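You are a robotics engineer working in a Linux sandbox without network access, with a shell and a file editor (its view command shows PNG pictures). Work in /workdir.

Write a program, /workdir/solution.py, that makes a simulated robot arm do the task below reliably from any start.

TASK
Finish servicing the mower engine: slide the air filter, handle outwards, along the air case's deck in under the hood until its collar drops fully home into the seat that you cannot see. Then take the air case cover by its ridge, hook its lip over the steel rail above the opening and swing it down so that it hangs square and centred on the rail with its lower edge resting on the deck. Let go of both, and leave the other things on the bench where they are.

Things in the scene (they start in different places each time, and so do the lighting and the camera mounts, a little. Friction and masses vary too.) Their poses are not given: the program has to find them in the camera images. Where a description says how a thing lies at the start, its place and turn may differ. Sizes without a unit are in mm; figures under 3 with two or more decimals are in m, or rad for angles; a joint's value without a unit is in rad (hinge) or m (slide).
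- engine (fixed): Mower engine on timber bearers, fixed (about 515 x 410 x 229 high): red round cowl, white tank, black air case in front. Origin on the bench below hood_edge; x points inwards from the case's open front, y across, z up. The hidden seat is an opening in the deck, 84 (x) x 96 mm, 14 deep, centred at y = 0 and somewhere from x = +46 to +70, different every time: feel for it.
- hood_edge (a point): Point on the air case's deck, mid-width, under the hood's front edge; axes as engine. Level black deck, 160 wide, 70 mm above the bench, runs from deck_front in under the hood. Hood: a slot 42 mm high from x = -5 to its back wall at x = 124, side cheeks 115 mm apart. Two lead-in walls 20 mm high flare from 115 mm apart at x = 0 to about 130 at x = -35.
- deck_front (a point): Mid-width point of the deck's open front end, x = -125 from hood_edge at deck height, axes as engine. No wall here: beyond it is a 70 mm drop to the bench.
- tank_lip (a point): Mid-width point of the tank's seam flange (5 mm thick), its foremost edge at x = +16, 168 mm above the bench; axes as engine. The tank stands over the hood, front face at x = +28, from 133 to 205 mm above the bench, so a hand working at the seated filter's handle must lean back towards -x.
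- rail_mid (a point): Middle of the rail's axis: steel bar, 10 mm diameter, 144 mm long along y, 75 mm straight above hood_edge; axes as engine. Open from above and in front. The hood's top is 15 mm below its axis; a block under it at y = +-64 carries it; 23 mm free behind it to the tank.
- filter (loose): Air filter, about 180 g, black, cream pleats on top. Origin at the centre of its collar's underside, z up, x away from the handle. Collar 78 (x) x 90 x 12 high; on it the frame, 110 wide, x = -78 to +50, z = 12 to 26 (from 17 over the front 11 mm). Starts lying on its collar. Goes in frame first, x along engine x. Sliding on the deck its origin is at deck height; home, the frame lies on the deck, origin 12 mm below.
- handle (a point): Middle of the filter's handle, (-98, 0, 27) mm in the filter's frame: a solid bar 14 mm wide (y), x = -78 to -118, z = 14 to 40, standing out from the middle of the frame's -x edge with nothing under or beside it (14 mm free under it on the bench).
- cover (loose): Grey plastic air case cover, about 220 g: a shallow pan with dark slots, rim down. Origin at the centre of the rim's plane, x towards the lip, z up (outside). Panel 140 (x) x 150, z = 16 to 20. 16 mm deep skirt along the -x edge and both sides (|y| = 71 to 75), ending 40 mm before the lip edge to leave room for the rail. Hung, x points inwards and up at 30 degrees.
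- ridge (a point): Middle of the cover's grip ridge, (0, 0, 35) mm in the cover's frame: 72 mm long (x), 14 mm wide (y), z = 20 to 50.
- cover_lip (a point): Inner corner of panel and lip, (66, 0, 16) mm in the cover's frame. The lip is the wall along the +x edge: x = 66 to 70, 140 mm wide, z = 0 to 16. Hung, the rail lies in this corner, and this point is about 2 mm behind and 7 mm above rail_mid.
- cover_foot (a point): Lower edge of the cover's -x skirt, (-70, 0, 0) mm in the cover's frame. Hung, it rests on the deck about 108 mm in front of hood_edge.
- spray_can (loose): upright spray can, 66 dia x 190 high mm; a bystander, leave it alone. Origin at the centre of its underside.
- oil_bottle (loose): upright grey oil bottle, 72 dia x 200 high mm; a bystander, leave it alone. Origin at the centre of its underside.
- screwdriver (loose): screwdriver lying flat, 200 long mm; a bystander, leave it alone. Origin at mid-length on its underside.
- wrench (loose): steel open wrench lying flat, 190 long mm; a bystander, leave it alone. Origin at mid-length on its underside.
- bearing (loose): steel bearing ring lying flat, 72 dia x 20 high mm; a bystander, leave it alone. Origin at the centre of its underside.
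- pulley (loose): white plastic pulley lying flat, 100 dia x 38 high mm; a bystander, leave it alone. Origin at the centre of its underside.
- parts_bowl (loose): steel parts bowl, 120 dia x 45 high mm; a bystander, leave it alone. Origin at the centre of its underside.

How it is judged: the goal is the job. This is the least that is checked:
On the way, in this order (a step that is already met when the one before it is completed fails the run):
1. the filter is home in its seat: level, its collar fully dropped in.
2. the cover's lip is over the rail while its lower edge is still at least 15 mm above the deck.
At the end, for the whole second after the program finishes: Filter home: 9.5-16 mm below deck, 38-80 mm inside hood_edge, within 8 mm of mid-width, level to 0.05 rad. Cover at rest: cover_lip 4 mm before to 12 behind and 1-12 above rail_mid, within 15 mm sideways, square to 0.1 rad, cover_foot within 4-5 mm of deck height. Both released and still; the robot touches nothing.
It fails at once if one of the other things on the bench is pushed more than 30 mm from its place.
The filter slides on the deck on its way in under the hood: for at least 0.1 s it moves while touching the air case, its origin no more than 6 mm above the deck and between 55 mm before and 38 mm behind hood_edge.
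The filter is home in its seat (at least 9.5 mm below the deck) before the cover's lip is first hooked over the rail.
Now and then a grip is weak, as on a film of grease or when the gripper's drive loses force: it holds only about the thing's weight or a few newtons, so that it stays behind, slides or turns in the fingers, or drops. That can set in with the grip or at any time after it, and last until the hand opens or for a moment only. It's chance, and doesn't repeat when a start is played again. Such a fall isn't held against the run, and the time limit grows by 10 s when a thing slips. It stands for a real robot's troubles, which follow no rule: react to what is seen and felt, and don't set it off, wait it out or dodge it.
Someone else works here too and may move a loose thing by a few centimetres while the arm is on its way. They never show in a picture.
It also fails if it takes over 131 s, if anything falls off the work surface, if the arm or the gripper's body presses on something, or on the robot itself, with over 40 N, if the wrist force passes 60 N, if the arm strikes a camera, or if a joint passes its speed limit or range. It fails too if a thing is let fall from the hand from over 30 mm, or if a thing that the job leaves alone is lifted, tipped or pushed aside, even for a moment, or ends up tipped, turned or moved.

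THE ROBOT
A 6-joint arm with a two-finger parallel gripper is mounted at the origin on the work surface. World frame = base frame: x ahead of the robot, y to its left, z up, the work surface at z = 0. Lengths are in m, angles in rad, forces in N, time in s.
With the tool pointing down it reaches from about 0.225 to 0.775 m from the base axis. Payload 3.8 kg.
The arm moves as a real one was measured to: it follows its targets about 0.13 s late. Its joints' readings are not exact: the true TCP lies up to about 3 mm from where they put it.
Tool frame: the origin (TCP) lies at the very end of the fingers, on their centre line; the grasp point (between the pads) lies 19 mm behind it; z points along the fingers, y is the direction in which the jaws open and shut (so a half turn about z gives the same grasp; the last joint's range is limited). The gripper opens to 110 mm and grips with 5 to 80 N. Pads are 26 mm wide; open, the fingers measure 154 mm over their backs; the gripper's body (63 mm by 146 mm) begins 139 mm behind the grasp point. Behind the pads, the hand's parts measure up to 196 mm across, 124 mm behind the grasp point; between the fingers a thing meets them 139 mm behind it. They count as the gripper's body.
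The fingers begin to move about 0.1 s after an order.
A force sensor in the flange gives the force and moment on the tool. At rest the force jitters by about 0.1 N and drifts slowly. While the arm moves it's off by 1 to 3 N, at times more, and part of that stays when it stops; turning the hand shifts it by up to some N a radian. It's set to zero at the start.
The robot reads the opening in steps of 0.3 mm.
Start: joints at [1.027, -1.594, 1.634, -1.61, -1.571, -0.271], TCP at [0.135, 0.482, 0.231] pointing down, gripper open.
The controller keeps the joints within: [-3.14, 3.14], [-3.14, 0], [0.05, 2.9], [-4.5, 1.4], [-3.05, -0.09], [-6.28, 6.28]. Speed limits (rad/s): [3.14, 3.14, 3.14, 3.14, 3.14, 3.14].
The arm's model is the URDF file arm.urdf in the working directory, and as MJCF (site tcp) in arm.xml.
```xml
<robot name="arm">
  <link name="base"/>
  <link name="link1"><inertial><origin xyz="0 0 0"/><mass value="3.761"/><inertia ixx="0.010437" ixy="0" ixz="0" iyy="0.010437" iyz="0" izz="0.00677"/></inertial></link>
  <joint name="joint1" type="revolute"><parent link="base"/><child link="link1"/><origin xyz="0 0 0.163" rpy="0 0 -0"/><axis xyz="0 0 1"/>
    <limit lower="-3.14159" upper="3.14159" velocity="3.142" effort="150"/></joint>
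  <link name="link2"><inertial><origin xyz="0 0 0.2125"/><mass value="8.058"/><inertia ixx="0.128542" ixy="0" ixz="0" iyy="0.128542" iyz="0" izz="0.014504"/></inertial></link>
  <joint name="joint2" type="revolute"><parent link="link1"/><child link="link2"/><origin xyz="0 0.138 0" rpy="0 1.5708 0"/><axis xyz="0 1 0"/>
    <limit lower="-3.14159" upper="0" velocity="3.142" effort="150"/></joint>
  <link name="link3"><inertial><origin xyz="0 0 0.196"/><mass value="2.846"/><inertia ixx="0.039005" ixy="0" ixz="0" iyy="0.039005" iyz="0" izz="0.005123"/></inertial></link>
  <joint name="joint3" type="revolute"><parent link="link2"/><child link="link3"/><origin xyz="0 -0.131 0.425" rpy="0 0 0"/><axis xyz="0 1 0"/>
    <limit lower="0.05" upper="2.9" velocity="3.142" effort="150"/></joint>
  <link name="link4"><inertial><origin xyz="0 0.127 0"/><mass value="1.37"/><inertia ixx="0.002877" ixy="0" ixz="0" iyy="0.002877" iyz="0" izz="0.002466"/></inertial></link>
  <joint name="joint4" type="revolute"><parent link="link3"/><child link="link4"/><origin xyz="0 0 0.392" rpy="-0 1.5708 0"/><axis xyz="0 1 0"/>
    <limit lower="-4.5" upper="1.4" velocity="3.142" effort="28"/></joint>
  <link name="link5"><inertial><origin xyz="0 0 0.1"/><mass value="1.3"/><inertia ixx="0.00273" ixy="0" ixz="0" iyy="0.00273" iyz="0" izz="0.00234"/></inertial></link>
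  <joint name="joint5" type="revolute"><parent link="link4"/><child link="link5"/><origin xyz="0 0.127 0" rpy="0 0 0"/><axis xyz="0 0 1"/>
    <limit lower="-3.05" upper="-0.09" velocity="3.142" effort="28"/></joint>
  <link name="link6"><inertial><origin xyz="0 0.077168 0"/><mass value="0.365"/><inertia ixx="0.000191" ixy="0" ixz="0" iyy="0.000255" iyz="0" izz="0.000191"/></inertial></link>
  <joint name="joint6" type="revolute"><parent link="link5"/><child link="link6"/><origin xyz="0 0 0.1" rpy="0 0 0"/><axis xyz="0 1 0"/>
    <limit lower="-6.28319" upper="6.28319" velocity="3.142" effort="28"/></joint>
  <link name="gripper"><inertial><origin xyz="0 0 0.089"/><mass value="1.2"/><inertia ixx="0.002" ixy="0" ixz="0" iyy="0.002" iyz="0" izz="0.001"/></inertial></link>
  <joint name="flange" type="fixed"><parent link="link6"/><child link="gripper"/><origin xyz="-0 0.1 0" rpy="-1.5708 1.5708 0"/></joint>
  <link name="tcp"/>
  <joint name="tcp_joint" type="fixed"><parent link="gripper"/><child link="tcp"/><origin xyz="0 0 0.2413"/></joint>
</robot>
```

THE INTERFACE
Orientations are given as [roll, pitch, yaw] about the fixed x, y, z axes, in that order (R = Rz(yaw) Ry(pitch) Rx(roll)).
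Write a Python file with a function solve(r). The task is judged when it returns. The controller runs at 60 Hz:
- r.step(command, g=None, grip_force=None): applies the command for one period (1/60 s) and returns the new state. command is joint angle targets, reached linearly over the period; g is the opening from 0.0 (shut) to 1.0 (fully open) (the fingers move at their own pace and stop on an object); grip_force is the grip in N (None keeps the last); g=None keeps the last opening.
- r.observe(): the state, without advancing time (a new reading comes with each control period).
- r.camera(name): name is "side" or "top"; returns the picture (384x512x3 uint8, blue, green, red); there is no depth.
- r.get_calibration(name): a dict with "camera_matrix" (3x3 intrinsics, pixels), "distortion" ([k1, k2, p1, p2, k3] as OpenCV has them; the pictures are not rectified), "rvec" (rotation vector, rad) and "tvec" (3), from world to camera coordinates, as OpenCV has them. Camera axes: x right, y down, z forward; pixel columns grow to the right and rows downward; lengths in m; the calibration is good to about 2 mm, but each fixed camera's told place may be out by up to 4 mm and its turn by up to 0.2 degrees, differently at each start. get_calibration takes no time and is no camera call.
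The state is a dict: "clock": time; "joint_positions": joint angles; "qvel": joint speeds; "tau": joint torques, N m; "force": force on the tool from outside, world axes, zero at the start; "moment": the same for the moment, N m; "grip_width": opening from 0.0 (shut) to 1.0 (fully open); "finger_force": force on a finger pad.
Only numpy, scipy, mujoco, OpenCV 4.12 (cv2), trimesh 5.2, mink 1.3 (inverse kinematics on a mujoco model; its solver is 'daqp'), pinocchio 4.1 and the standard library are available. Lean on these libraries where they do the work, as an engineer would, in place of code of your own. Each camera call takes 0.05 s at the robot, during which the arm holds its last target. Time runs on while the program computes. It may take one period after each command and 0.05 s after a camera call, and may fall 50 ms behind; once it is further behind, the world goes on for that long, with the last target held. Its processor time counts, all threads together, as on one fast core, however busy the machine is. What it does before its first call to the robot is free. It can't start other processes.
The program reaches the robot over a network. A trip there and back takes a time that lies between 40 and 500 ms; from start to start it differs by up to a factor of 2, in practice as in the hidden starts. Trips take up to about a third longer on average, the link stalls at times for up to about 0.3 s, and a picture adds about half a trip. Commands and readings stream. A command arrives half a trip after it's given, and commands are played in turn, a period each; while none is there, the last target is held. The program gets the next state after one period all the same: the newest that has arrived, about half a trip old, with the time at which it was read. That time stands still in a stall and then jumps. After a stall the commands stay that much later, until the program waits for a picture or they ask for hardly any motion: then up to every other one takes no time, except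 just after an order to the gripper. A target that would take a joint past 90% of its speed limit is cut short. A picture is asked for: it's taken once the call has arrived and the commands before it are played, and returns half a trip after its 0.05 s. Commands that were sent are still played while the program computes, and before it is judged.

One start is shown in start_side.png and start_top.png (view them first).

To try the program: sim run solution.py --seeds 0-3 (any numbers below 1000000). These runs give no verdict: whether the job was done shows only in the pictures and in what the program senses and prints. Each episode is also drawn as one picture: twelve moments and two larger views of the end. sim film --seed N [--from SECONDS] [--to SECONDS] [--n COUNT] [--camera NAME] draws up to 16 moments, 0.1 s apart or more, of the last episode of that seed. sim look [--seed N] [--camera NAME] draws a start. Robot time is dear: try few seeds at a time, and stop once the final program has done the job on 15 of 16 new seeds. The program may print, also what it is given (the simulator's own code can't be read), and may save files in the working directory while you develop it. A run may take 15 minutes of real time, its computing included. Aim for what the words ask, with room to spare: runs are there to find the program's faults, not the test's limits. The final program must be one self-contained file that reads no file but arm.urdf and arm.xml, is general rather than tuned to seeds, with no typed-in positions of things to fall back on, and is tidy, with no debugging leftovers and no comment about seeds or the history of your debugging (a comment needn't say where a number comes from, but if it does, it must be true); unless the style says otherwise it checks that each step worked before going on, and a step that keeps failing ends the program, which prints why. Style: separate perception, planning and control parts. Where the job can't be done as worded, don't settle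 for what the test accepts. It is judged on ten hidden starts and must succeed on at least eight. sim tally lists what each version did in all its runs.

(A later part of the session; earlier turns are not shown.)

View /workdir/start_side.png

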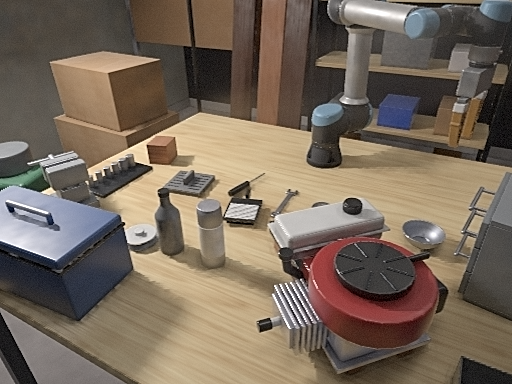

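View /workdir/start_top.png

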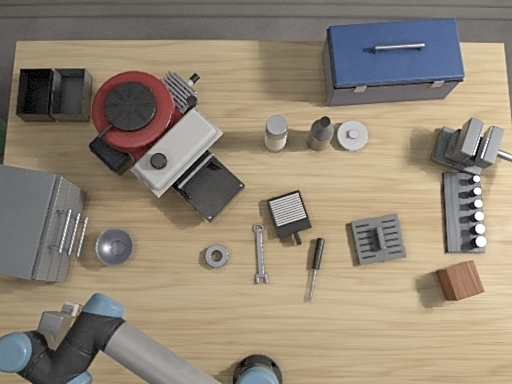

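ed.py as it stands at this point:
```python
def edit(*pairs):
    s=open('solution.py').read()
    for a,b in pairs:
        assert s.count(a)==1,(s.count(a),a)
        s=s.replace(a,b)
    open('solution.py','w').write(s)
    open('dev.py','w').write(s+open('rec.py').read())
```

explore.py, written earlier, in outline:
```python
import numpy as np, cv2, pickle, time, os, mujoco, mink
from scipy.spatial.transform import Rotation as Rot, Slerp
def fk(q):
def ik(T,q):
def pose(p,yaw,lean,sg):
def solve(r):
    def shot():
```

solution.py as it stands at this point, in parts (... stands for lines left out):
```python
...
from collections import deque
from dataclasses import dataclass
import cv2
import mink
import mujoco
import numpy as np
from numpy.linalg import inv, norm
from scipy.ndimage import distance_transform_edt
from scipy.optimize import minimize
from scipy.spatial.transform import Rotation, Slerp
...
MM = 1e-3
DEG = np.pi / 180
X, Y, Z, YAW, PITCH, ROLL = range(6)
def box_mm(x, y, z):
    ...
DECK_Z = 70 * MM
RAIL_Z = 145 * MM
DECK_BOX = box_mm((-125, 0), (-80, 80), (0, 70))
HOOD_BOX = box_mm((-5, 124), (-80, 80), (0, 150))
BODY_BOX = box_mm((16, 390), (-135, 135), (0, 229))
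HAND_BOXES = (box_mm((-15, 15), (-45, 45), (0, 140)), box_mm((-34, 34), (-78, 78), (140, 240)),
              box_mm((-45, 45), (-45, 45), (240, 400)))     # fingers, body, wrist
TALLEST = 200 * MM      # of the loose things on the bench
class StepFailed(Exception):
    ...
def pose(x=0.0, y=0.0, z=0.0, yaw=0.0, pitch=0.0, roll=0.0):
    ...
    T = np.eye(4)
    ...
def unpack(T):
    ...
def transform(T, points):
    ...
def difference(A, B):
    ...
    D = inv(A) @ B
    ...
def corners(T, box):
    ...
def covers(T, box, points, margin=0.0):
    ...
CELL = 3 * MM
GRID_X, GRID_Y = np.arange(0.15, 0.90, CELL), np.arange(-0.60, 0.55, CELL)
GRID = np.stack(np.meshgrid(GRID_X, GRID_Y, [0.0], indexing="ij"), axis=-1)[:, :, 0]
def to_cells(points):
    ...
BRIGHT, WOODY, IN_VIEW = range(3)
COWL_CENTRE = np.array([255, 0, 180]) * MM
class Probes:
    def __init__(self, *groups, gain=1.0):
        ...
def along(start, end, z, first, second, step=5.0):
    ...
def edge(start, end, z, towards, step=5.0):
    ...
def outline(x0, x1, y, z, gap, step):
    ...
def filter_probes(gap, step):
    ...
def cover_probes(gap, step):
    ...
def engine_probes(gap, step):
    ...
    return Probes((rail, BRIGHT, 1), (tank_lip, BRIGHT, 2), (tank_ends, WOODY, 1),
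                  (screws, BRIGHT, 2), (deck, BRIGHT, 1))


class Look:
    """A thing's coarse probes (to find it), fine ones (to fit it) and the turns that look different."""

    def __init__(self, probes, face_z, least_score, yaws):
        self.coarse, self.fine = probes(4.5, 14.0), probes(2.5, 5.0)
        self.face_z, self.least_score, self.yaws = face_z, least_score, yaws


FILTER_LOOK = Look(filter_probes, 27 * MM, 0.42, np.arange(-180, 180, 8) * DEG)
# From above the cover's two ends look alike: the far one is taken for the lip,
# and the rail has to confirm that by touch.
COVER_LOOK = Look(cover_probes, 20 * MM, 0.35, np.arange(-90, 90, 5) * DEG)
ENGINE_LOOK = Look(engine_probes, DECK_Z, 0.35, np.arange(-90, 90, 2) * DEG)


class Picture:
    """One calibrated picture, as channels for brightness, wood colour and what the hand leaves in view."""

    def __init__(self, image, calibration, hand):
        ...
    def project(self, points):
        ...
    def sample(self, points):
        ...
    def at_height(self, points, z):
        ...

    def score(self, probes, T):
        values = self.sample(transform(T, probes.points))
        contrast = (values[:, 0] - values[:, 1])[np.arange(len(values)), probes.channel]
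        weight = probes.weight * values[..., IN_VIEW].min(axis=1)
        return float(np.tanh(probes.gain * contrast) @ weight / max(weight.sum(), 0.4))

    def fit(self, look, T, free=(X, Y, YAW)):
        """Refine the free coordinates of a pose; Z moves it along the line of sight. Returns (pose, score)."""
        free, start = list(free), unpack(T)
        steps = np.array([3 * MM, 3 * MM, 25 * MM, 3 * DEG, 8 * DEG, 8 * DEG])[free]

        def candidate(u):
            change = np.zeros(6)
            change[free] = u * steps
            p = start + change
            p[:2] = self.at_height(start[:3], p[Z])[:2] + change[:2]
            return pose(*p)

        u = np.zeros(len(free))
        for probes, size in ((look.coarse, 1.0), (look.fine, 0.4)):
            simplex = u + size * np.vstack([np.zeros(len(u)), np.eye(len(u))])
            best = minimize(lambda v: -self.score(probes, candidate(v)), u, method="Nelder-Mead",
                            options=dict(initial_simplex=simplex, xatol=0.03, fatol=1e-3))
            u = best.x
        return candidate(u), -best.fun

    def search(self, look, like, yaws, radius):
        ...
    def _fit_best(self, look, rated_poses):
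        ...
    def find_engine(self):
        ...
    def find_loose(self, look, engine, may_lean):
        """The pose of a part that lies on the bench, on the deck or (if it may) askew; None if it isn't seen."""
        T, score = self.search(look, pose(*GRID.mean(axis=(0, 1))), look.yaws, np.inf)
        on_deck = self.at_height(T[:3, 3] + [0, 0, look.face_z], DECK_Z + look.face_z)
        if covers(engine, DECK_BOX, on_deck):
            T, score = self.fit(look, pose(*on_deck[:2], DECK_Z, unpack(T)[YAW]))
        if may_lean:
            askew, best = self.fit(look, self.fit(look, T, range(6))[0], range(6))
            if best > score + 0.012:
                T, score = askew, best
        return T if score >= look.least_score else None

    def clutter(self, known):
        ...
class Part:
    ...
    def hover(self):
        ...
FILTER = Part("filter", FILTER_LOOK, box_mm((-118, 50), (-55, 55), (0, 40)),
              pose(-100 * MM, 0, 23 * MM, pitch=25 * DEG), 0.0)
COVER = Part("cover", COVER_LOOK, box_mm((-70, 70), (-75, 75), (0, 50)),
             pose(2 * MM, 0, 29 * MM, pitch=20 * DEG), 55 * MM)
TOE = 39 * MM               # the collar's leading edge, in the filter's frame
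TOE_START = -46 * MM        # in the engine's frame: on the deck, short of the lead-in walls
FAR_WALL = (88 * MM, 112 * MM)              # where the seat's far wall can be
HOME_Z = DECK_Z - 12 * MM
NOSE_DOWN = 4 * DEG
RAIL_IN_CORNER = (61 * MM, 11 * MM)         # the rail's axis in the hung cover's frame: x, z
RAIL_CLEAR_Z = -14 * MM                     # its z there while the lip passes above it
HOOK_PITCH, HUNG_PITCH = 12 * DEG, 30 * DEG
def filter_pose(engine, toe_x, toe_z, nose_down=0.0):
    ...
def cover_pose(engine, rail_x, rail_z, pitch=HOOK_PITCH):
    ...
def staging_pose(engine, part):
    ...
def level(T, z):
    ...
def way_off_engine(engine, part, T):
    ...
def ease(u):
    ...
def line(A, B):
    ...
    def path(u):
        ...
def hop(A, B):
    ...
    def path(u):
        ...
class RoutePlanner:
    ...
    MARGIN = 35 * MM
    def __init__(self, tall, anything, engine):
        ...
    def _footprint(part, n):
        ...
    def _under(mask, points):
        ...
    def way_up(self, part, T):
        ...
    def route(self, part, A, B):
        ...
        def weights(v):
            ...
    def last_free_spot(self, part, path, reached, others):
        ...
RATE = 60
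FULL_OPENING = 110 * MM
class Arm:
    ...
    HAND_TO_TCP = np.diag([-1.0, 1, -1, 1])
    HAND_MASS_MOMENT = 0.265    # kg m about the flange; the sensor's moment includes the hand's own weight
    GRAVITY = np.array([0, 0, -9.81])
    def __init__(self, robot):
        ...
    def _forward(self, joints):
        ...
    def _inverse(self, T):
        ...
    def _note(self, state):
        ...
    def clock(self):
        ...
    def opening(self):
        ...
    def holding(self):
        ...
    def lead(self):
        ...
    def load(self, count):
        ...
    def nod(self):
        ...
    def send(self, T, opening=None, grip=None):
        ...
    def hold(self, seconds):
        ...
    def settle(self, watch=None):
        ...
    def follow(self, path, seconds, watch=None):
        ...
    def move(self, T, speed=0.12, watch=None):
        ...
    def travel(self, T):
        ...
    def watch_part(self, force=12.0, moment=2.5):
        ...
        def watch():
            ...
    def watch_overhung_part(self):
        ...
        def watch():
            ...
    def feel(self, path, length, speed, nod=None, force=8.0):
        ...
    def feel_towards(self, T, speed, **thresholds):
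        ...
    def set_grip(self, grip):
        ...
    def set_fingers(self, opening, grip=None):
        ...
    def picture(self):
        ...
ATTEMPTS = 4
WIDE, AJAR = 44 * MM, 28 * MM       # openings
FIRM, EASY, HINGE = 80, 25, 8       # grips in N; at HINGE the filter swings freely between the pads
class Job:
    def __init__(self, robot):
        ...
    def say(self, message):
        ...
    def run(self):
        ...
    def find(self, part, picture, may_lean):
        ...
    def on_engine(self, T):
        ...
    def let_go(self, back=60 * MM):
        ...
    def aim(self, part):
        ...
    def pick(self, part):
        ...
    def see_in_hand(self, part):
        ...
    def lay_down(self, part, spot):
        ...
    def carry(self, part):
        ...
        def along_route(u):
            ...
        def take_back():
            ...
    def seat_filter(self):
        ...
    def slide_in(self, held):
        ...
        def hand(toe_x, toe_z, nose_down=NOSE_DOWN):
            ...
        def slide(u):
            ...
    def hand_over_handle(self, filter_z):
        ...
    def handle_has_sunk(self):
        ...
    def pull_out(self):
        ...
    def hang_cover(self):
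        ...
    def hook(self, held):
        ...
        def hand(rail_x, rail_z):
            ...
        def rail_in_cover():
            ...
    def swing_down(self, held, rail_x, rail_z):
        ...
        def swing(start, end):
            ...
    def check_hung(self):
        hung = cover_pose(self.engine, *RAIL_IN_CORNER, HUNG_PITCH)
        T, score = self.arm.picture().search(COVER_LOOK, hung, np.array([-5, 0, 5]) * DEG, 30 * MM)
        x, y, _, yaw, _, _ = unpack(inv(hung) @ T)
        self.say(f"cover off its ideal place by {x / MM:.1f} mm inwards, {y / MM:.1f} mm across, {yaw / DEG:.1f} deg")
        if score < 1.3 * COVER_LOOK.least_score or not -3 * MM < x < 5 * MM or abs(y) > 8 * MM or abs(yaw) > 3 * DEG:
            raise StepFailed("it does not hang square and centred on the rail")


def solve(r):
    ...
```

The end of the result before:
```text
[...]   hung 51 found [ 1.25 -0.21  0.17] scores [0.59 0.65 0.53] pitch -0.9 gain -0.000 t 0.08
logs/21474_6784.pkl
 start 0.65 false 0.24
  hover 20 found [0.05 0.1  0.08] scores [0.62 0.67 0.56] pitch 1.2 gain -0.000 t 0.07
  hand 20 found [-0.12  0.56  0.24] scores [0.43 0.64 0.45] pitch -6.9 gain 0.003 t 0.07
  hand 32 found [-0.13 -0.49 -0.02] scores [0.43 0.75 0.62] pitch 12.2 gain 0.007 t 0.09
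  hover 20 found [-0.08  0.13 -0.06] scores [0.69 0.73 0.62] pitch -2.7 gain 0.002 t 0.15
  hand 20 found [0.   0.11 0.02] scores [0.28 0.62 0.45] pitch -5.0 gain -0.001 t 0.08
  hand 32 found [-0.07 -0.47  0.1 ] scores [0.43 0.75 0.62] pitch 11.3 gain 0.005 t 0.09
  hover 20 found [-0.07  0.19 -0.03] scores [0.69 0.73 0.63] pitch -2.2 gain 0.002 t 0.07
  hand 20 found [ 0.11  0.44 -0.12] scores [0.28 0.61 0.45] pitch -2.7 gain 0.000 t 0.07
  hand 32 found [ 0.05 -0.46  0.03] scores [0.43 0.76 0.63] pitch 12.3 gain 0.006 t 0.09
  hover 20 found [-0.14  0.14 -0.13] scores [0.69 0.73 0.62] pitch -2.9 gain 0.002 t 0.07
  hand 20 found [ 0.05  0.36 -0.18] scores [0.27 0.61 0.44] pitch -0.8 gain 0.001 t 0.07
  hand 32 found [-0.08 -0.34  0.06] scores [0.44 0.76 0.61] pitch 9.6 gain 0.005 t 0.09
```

```bash
cd /workdir; python - <<'E'
from ed import edit
edit(
('''    def fit(self, look, T, free=(X, Y, YAW)):
        """Refine the free coordinates of a pose; Z moves it along the line of sight. Returns (pose, score)."""
        free, start = list(free), unpack(T)
        steps = np.array([3 * MM, 3 * MM, 25 * MM, 3 * DEG, 8 * DEG, 8 * DEG])[free]

        def candidate(u):
            change = np.zeros(6)
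            change[free] = u * steps
            p = start + change
            p[:2] = self.at_height(start[:3], p[Z])[:2] + change[:2]
            return pose(*p)
''','''    def fit(self, look, T, free=(X, Y, YAW), floor=None):
        """Refine the free coordinates of a pose, keeping its lowest foot at height `floor` if given: (pose, score)."""
        free, face = list(free), pose(z=look.face_z)
        start, below = unpack(T @ face), inv(face)
        steps = np.array([3 * MM, 3 * MM, 0, 3 * DEG, 8 * DEG, 8 * DEG])[free]

        def candidate(u):
            p = start.copy()
            p[free] += u * steps
            if floor is not None:
                sunk = floor - transform(pose(*p) @ below, look.feet)[:, Z].min()
                p[:3] = self.at_height(p[:3], p[Z] + sunk)
            return pose(*p) @ below
'''),
('''        if covers(engine, DECK_BOX, on_deck):
            T, score = self.fit(look, pose(*on_deck[:2], DECK_Z, unpack(T)[YAW]))
        if may_lean:
            askew, best = self.fit(look, self.fit(look, T, range(6))[0], range(6))
            if best > score + 0.012:
                T, score = askew, best
''','''        floor = DECK_Z if covers(engine, DECK_BOX, on_deck) else 0.0
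        T, score = self.fit(look, T, floor=floor)
        if may_lean:
            face = pose(z=look.face_z)
            starts = [T @ face @ pose(pitch=p * DEG, roll=r * DEG) @ inv(face)
                      for p, r in ((0, 0), (25, 0), (-25, 0), (0, 25), (0, -25))]
            askew, best = max((self.fit(look, S, (X, Y, YAW, PITCH, ROLL), floor) for S in starts), key=lambda f: f[1])
            if best > score + 0.01:
                T, score = askew, best
'''),
('''    def __init__(self, probes, face_z, least_score, yaws):
''','''    def __init__(self, probes, face_z, least_score, yaws, feet=()):
'''),
('''least_score, yaws


''','''least_score, yaws
        self.feet = np.array([(x, s * y, z) for x, y, z in feet for s in (-1, 1)]) * MM     # what it can rest on


'''),
("np.arange(-180, 180, 8) * DEG)","np.arange(-180, 180, 8) * DEG,\n                   feet=[(39, 45, 0), (-39, 45, 0), (39, 55, 12), (-78, 55, 12), (-118, 7, 14), (50, 55, 17)])"),
("0.35, np.arange(-90, 90, 5) * DEG)","0.40, np.arange(-90, 90, 5) * DEG, feet=[(70, 70, 0), (-70, 75, 0)])"),
("score < 1.3 * COVER_LOOK.least_score","score < COVER_LOOK.least_score"),
)
E
cat > t4.py <<'E'
from solution import *
import pickle,glob,sys,time
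from explore import fk
np.set_printoptions(precision=1,suppress=True,linewidth=200)
for f in sys.argv[1:]:
    d=pickle.load(open(f,'rb'))
    for k in (0,-1):
        n,im,s=d['pics'][k];H=fk(s['joint_positions'])@Arm.HAND_TO_TCP;P=Picture(im,d['cal']['top'],H)
        if k==0:E=P.find_engine()
        for L in (FILTER_LOOK,COVER_LOOK):
            t=time.time();T=P.find_loose(L,E,True);print(k,None if T is None else unpack(inv(E)@T)*[1e3,1e3,1e3,57.3,57.3,57.3],'%.2f'%(time.time()-t),end=' ')
        print()
print(unpack(cover_pose(np.eye(4),*RAIL_IN_CORNER,HUNG_PITCH))*1e3)
E
python t4.py logs/209* logs/21417* logs/21466*; sim run dev.py --seeds 2-5
```

```text
0 [-503.4 -290.2   -0.   -28.8   -0.     0. ] 0.52 0 [-233.9 -174.8    0.   -49.1   -0.     0. ] 0.55 
-1 None 0.48 -1 [-66.3   1.9 108.   -0.2  32.1   0.7] 0.62 
0 [-138.4 -155.6   -0.   -25.6   -0.     0. ] 0.47 0 [-361.8 -317.3    0.   -11.3   -0.     0. ] 0.66 
-1 None 0.51 -1 [-68.5  -0.7  70.   -0.2  -0.    0. ] 0.55 
0 [-186.2 -113.    -0.   -39.7   -0.     0. ] 0.48 0 [-453.7 -319.6    0.   -32.7   -0.     0. ] 0.67 
-1 [-15.   28.1 128.9   0.2  36.5   0.6] 0.47 -1 [-66.6   2.1 111.   -0.9  32.9   2.8] 0.56 
0 [-200.1 -136.7   -0.   -62.7   -0.     0. ] 0.53 0 [-395.2 -295.5    0.   -31.2   -0.     0. ] 0.57 
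-1 None 0.50 -1 [-65.2   1.4 109.    0.2  33.4   0.5] 0.62 
[-47.3   0.  105.    0.  523.6   0. ]
seed 2: ran (60.52 s, 0.91 s of it while the program computed)
  peaks (forces smoothed over 0.04 s; joint_speed as a share of its limit): {'wrist_N': 15.41, 'joint_speed': 0.47}; upsets: ['filter was moved 19 mm at 4.5 s']
  printed:
      5.4 s  the filter has moved by 19 mm
       inhand 0.82 [-0.4  2.9 -0.  -0.1 -0.  -0. ] angle 0.6
       inhand 0.75 [-0.8 -3.5  0.  -0.  -0.  -0. ] angle 1.7
       wall 102.4
     30.6 s  the filter is home
       inhand 0.78 [-1.  -2.8  0.2  0.2  0.   0. ] angle 0.2
       rail False [66.9 11. ]
       foot 0.0
     59.1 s  cover off its ideal place by 0.0 mm inwards, -0.1 mm across, 0.1 deg
     59.1 s  the cover hangs on the rail
    /workdir/logs/21713_12295.pkl
seed 3: ran (56.38 s, 1.07 s of it while the program computed)
  peaks (forces smoothed over 0.04 s; joint_speed as a share of its limit): {'wrist_N': 15.46, 'joint_speed': 0.39}; upsets: ['filter was moved 25 mm at 3.6 s']
  printed:
      5.1 s  the filter has moved by 25 mm
       inhand 0.85 [-0.3 -3.   0.   0.4 -0.   0. ] angle 1.2
       inhand 0.76 [-3.5 -2.5  0.   0.6 -0.   0. ] angle 1.6
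       wall 90.8
     27.6 s  the filter is home
       inhand 0.76 [-1.7 -3.1  0.4  0.4  0.   0.1] angle 0.4
       rail True [60.9 12.1]
       foot 0.5770934370748331
     54.8 s  cover off its ideal place by 0.8 mm inwards, 0.1 mm across, -0.0 deg
     54.8 s  the cover hangs on the rail
    /workdir/logs/21686_12293.pkl
seed 4: ran (61.72 s, 0.78 s of it while the program computed)
  peaks (forces smoothed over 0.04 s; joint_speed as a share of its limit): {'wrist_N': 17.0, 'joint_speed': 0.39}
  printed:
       inhand 0.88 [-0.7 -0.9 -0.   0.4 -0.   0. ] angle 0.5
       inhand 0.77 [-0.8  0.4  0.   0.5 -0.  -0. ] angle 2.0
       wall 102.7
     31.2 s  the filter is home
       inhand 0.76 [-0.1 -0.4  0.  -0.   0.  -0. ] angle 0.0
       rail True [60.9 12. ]
       foot 0.6807221905176672
     60.1 s  cover off its ideal place by 0.8 mm inwards, 0.1 mm across, 0.0 deg
     60.1 s  the cover hangs on the rail
    /workdir/logs/21692_12297.pkl
seed 5: ran (75.4 s, 1.48 s of it while the program computed)
  peaks (forces smoothed over 0.04 s; joint_speed as a share of its limit): {'wrist_N': 4.17, 'joint_speed': 0.43}
  printed:
       inhand 0.88 [-0.5 -0.9  0.   0.2 -0.   0. ] angle 0.9
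       inhand 0.74 [-1.2  0.8  0.   0.1 -0.   0. ] angle 22.0
     22.2 s  filter, attempt 1: it has shifted in the fingers
       inhand 0.88 [-0.4 -0.6  0.   0.1 -0.  -0. ] angle 1.2
       inhand 0.74 [-1.   0.9  0.   0.1 -0.   0. ] angle 22.8
     40.3 s  filter, attempt 2: it has shifted in the fingers
     48.2 s  filter, attempt 3: it slid out of the fingers
       inhand 0.87 [-1.2 -0.2 -0.   0.4 -0.   0. ] angle 0.6
       inhand 0.73 [-1.7  1.3  0.   0.1 -0.  -0. ] angle 25.0
     73.9 s  filter, attempt 4: it has shifted in the fingers
    stopped: the filter could not be fitted in 4 attempts
    /workdir/logs/21725_12292.pkl
seed 2 drawn, picture: /workdir/pics/film_15_2.png
seed 3 drawn, picture: /workdir/pics/film_15_3.png
seed 4 drawn, picture: /workdir/pics/film_15_4.png
seed 5 drawn, picture: /workdir/pics/film_15_5.png
4 run
```

```bash
cd /workdir; python pl.py logs/21713_12295.pkl 43 58 a.png; python pl.py logs/21725_12292.pkl 33 52 b.png
```

View /workdir/a.png

View /workdir/b.png

```text
Traceback (most recent call last):
  File "/workdir/pl.py", line 6, in <module>
    E=Picture(d['pics'][0][1],d['cal']['top']).find_engine();Ei=inv(E)
      ~~~~~~~^^^^^^^^^^^^^^^^^^^^^^^^^^^^^^^^^
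TypeError: Picture.__init__() missing 1 required positional argument: 'hand'
Traceback (most recent call last):
  File "/workdir/pl.py", line 6, in <module>
    E=Picture(d['pics'][0][1],d['cal']['top']).find_engine();Ei=inv(E)
      ~~~~~~~^^^^^^^^^^^^^^^^^^^^^^^^^^^^^^^^^
TypeError: Picture.__init__() missing 1 required positional argument: 'hand'
```

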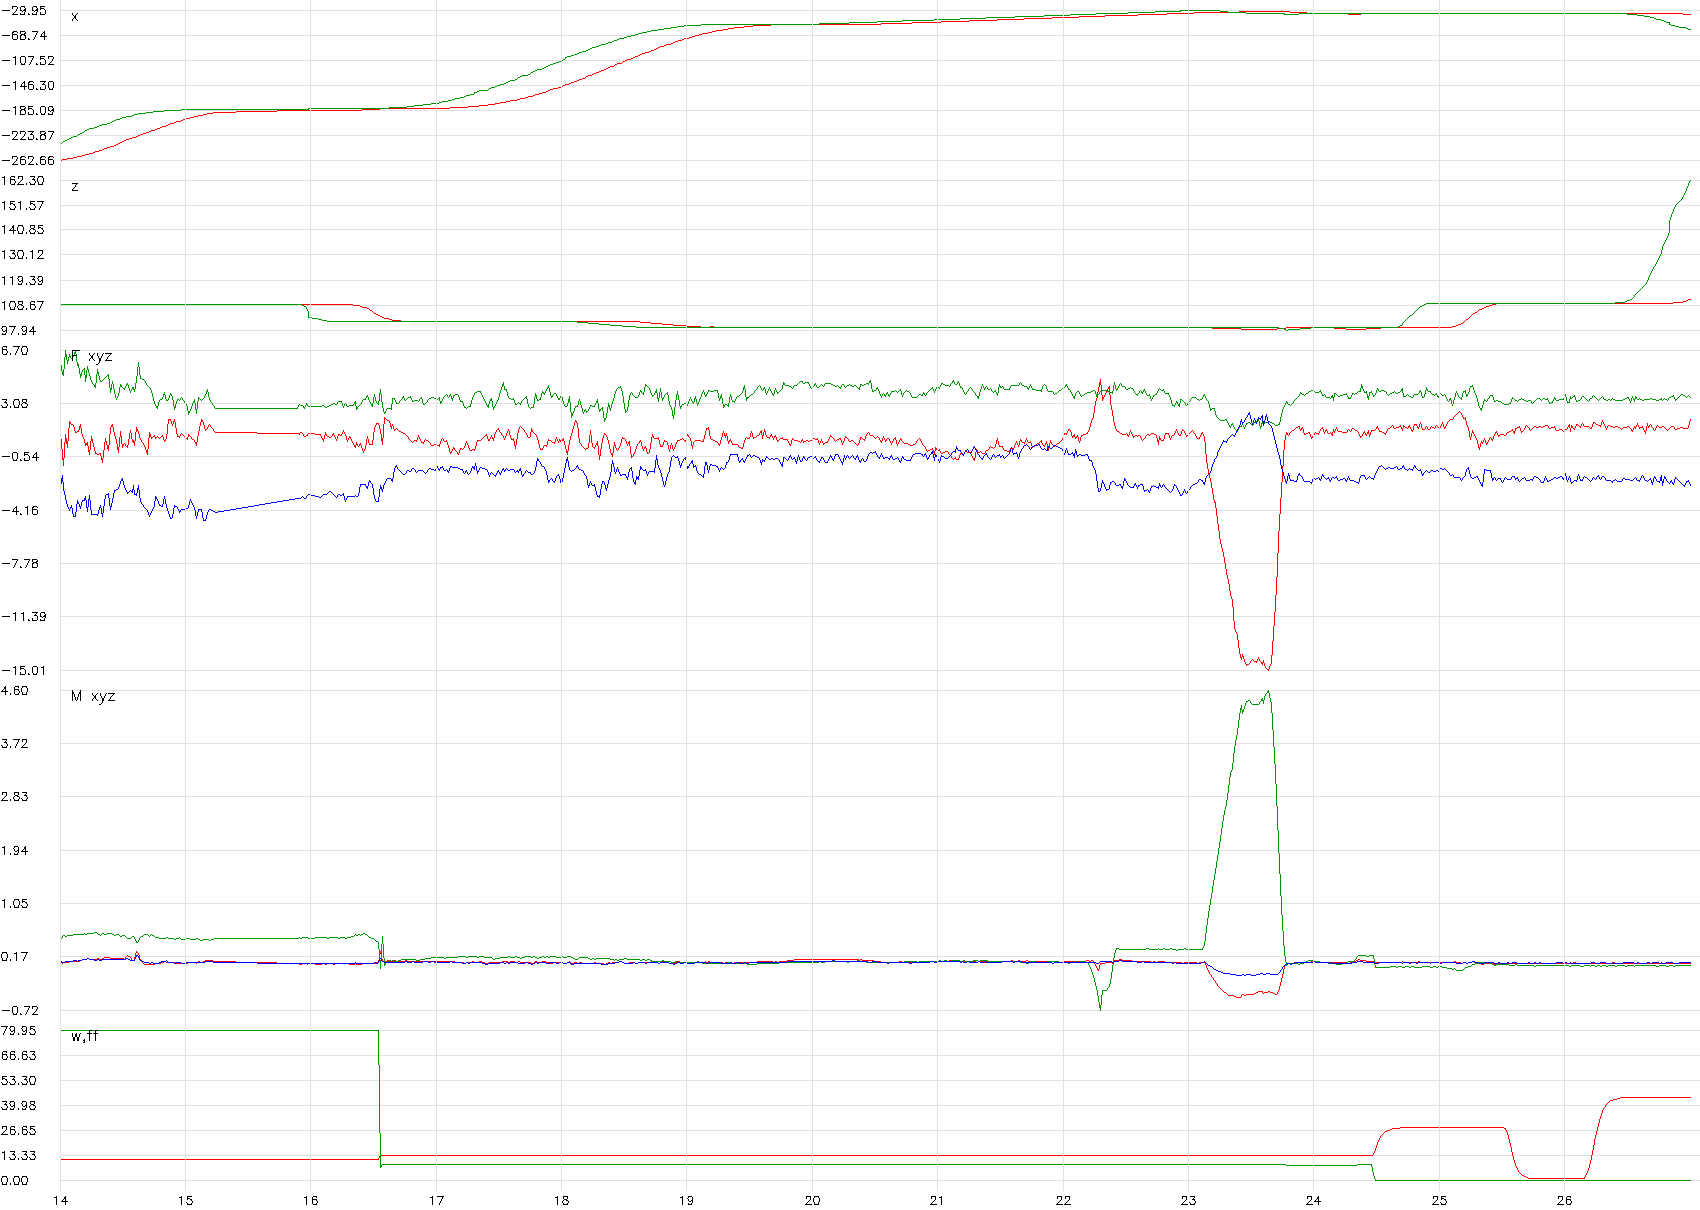

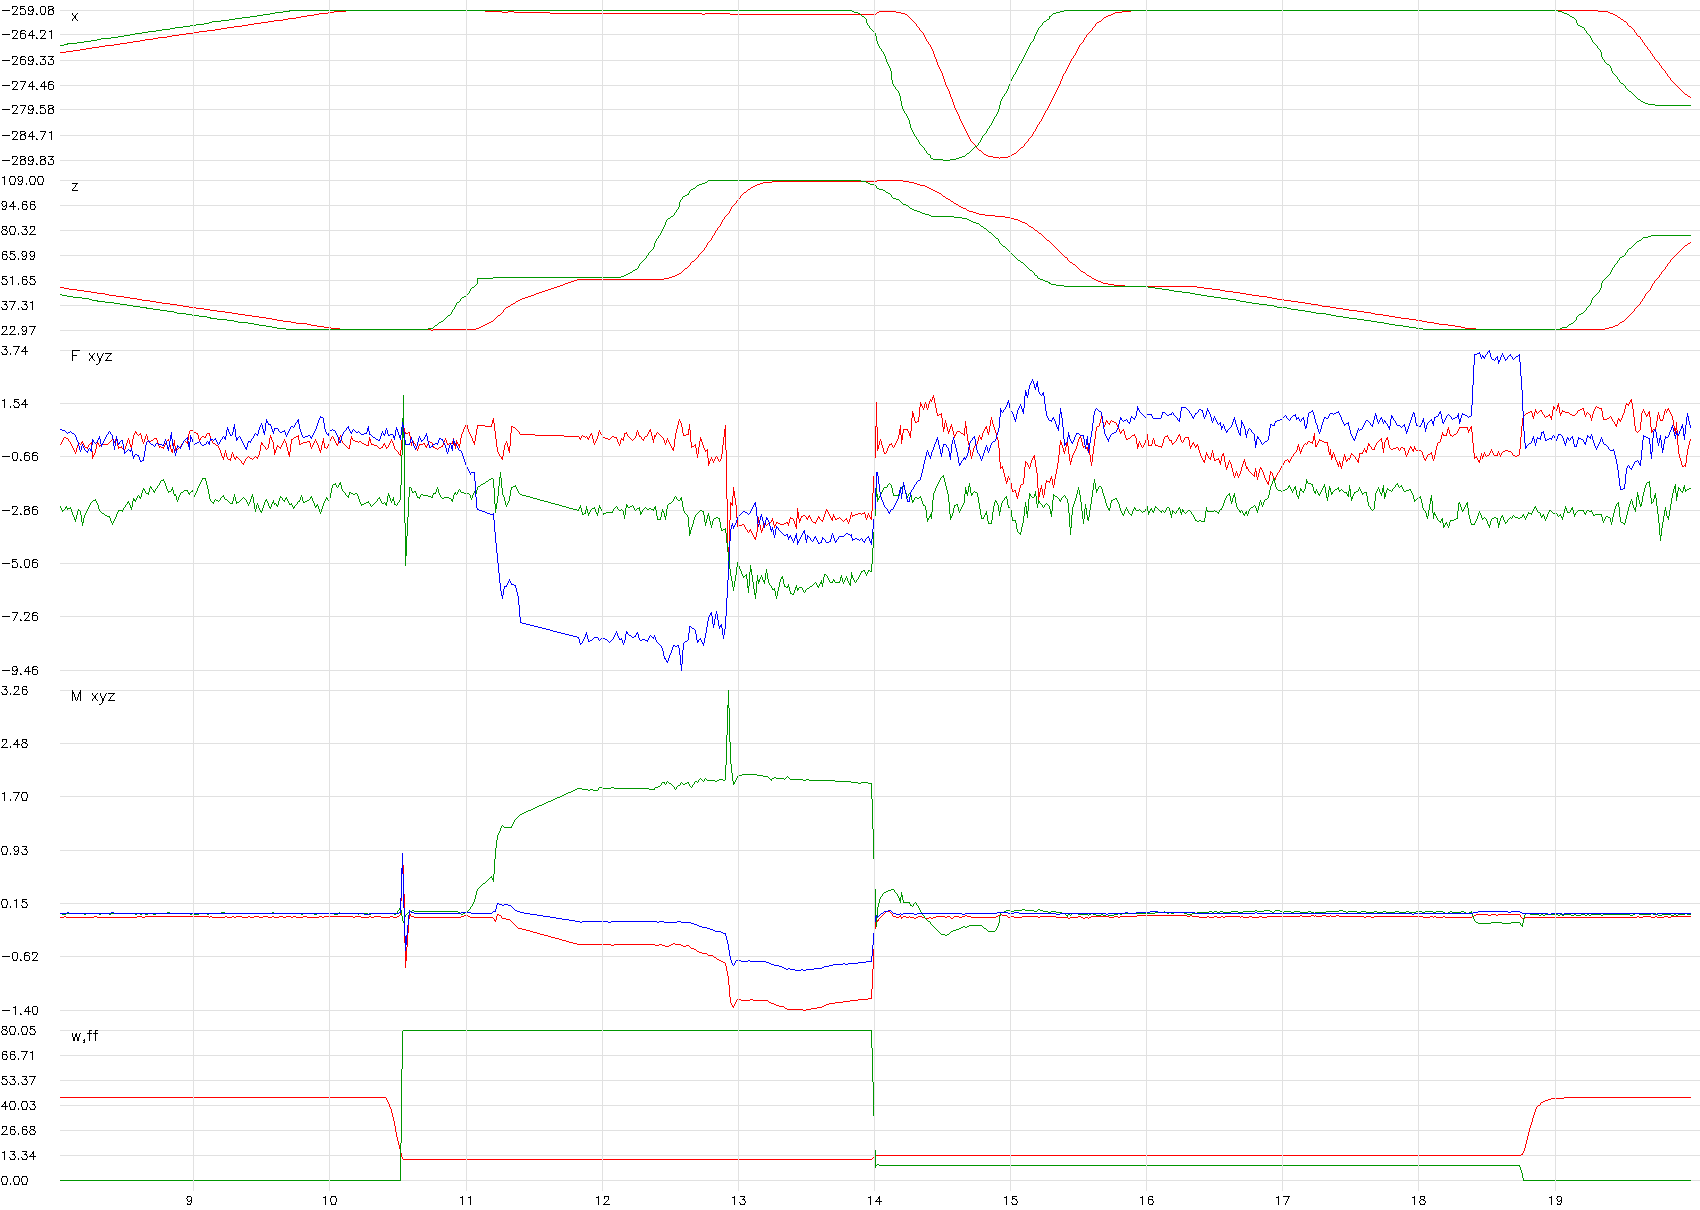

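```bash
cd /workdir; sed -i "s/d\['cal'\]\['top'\]).find_engine/d['cal']['top'],pose(.1,.5,.2)).find_engine/" pl.py; python pl.py logs/21713_12295.pkl 43 58 a.png; python pl.py logs/21725_12292.pkl 33 52 b.png
```

View /workdir/a.png

View /workdir/b.png

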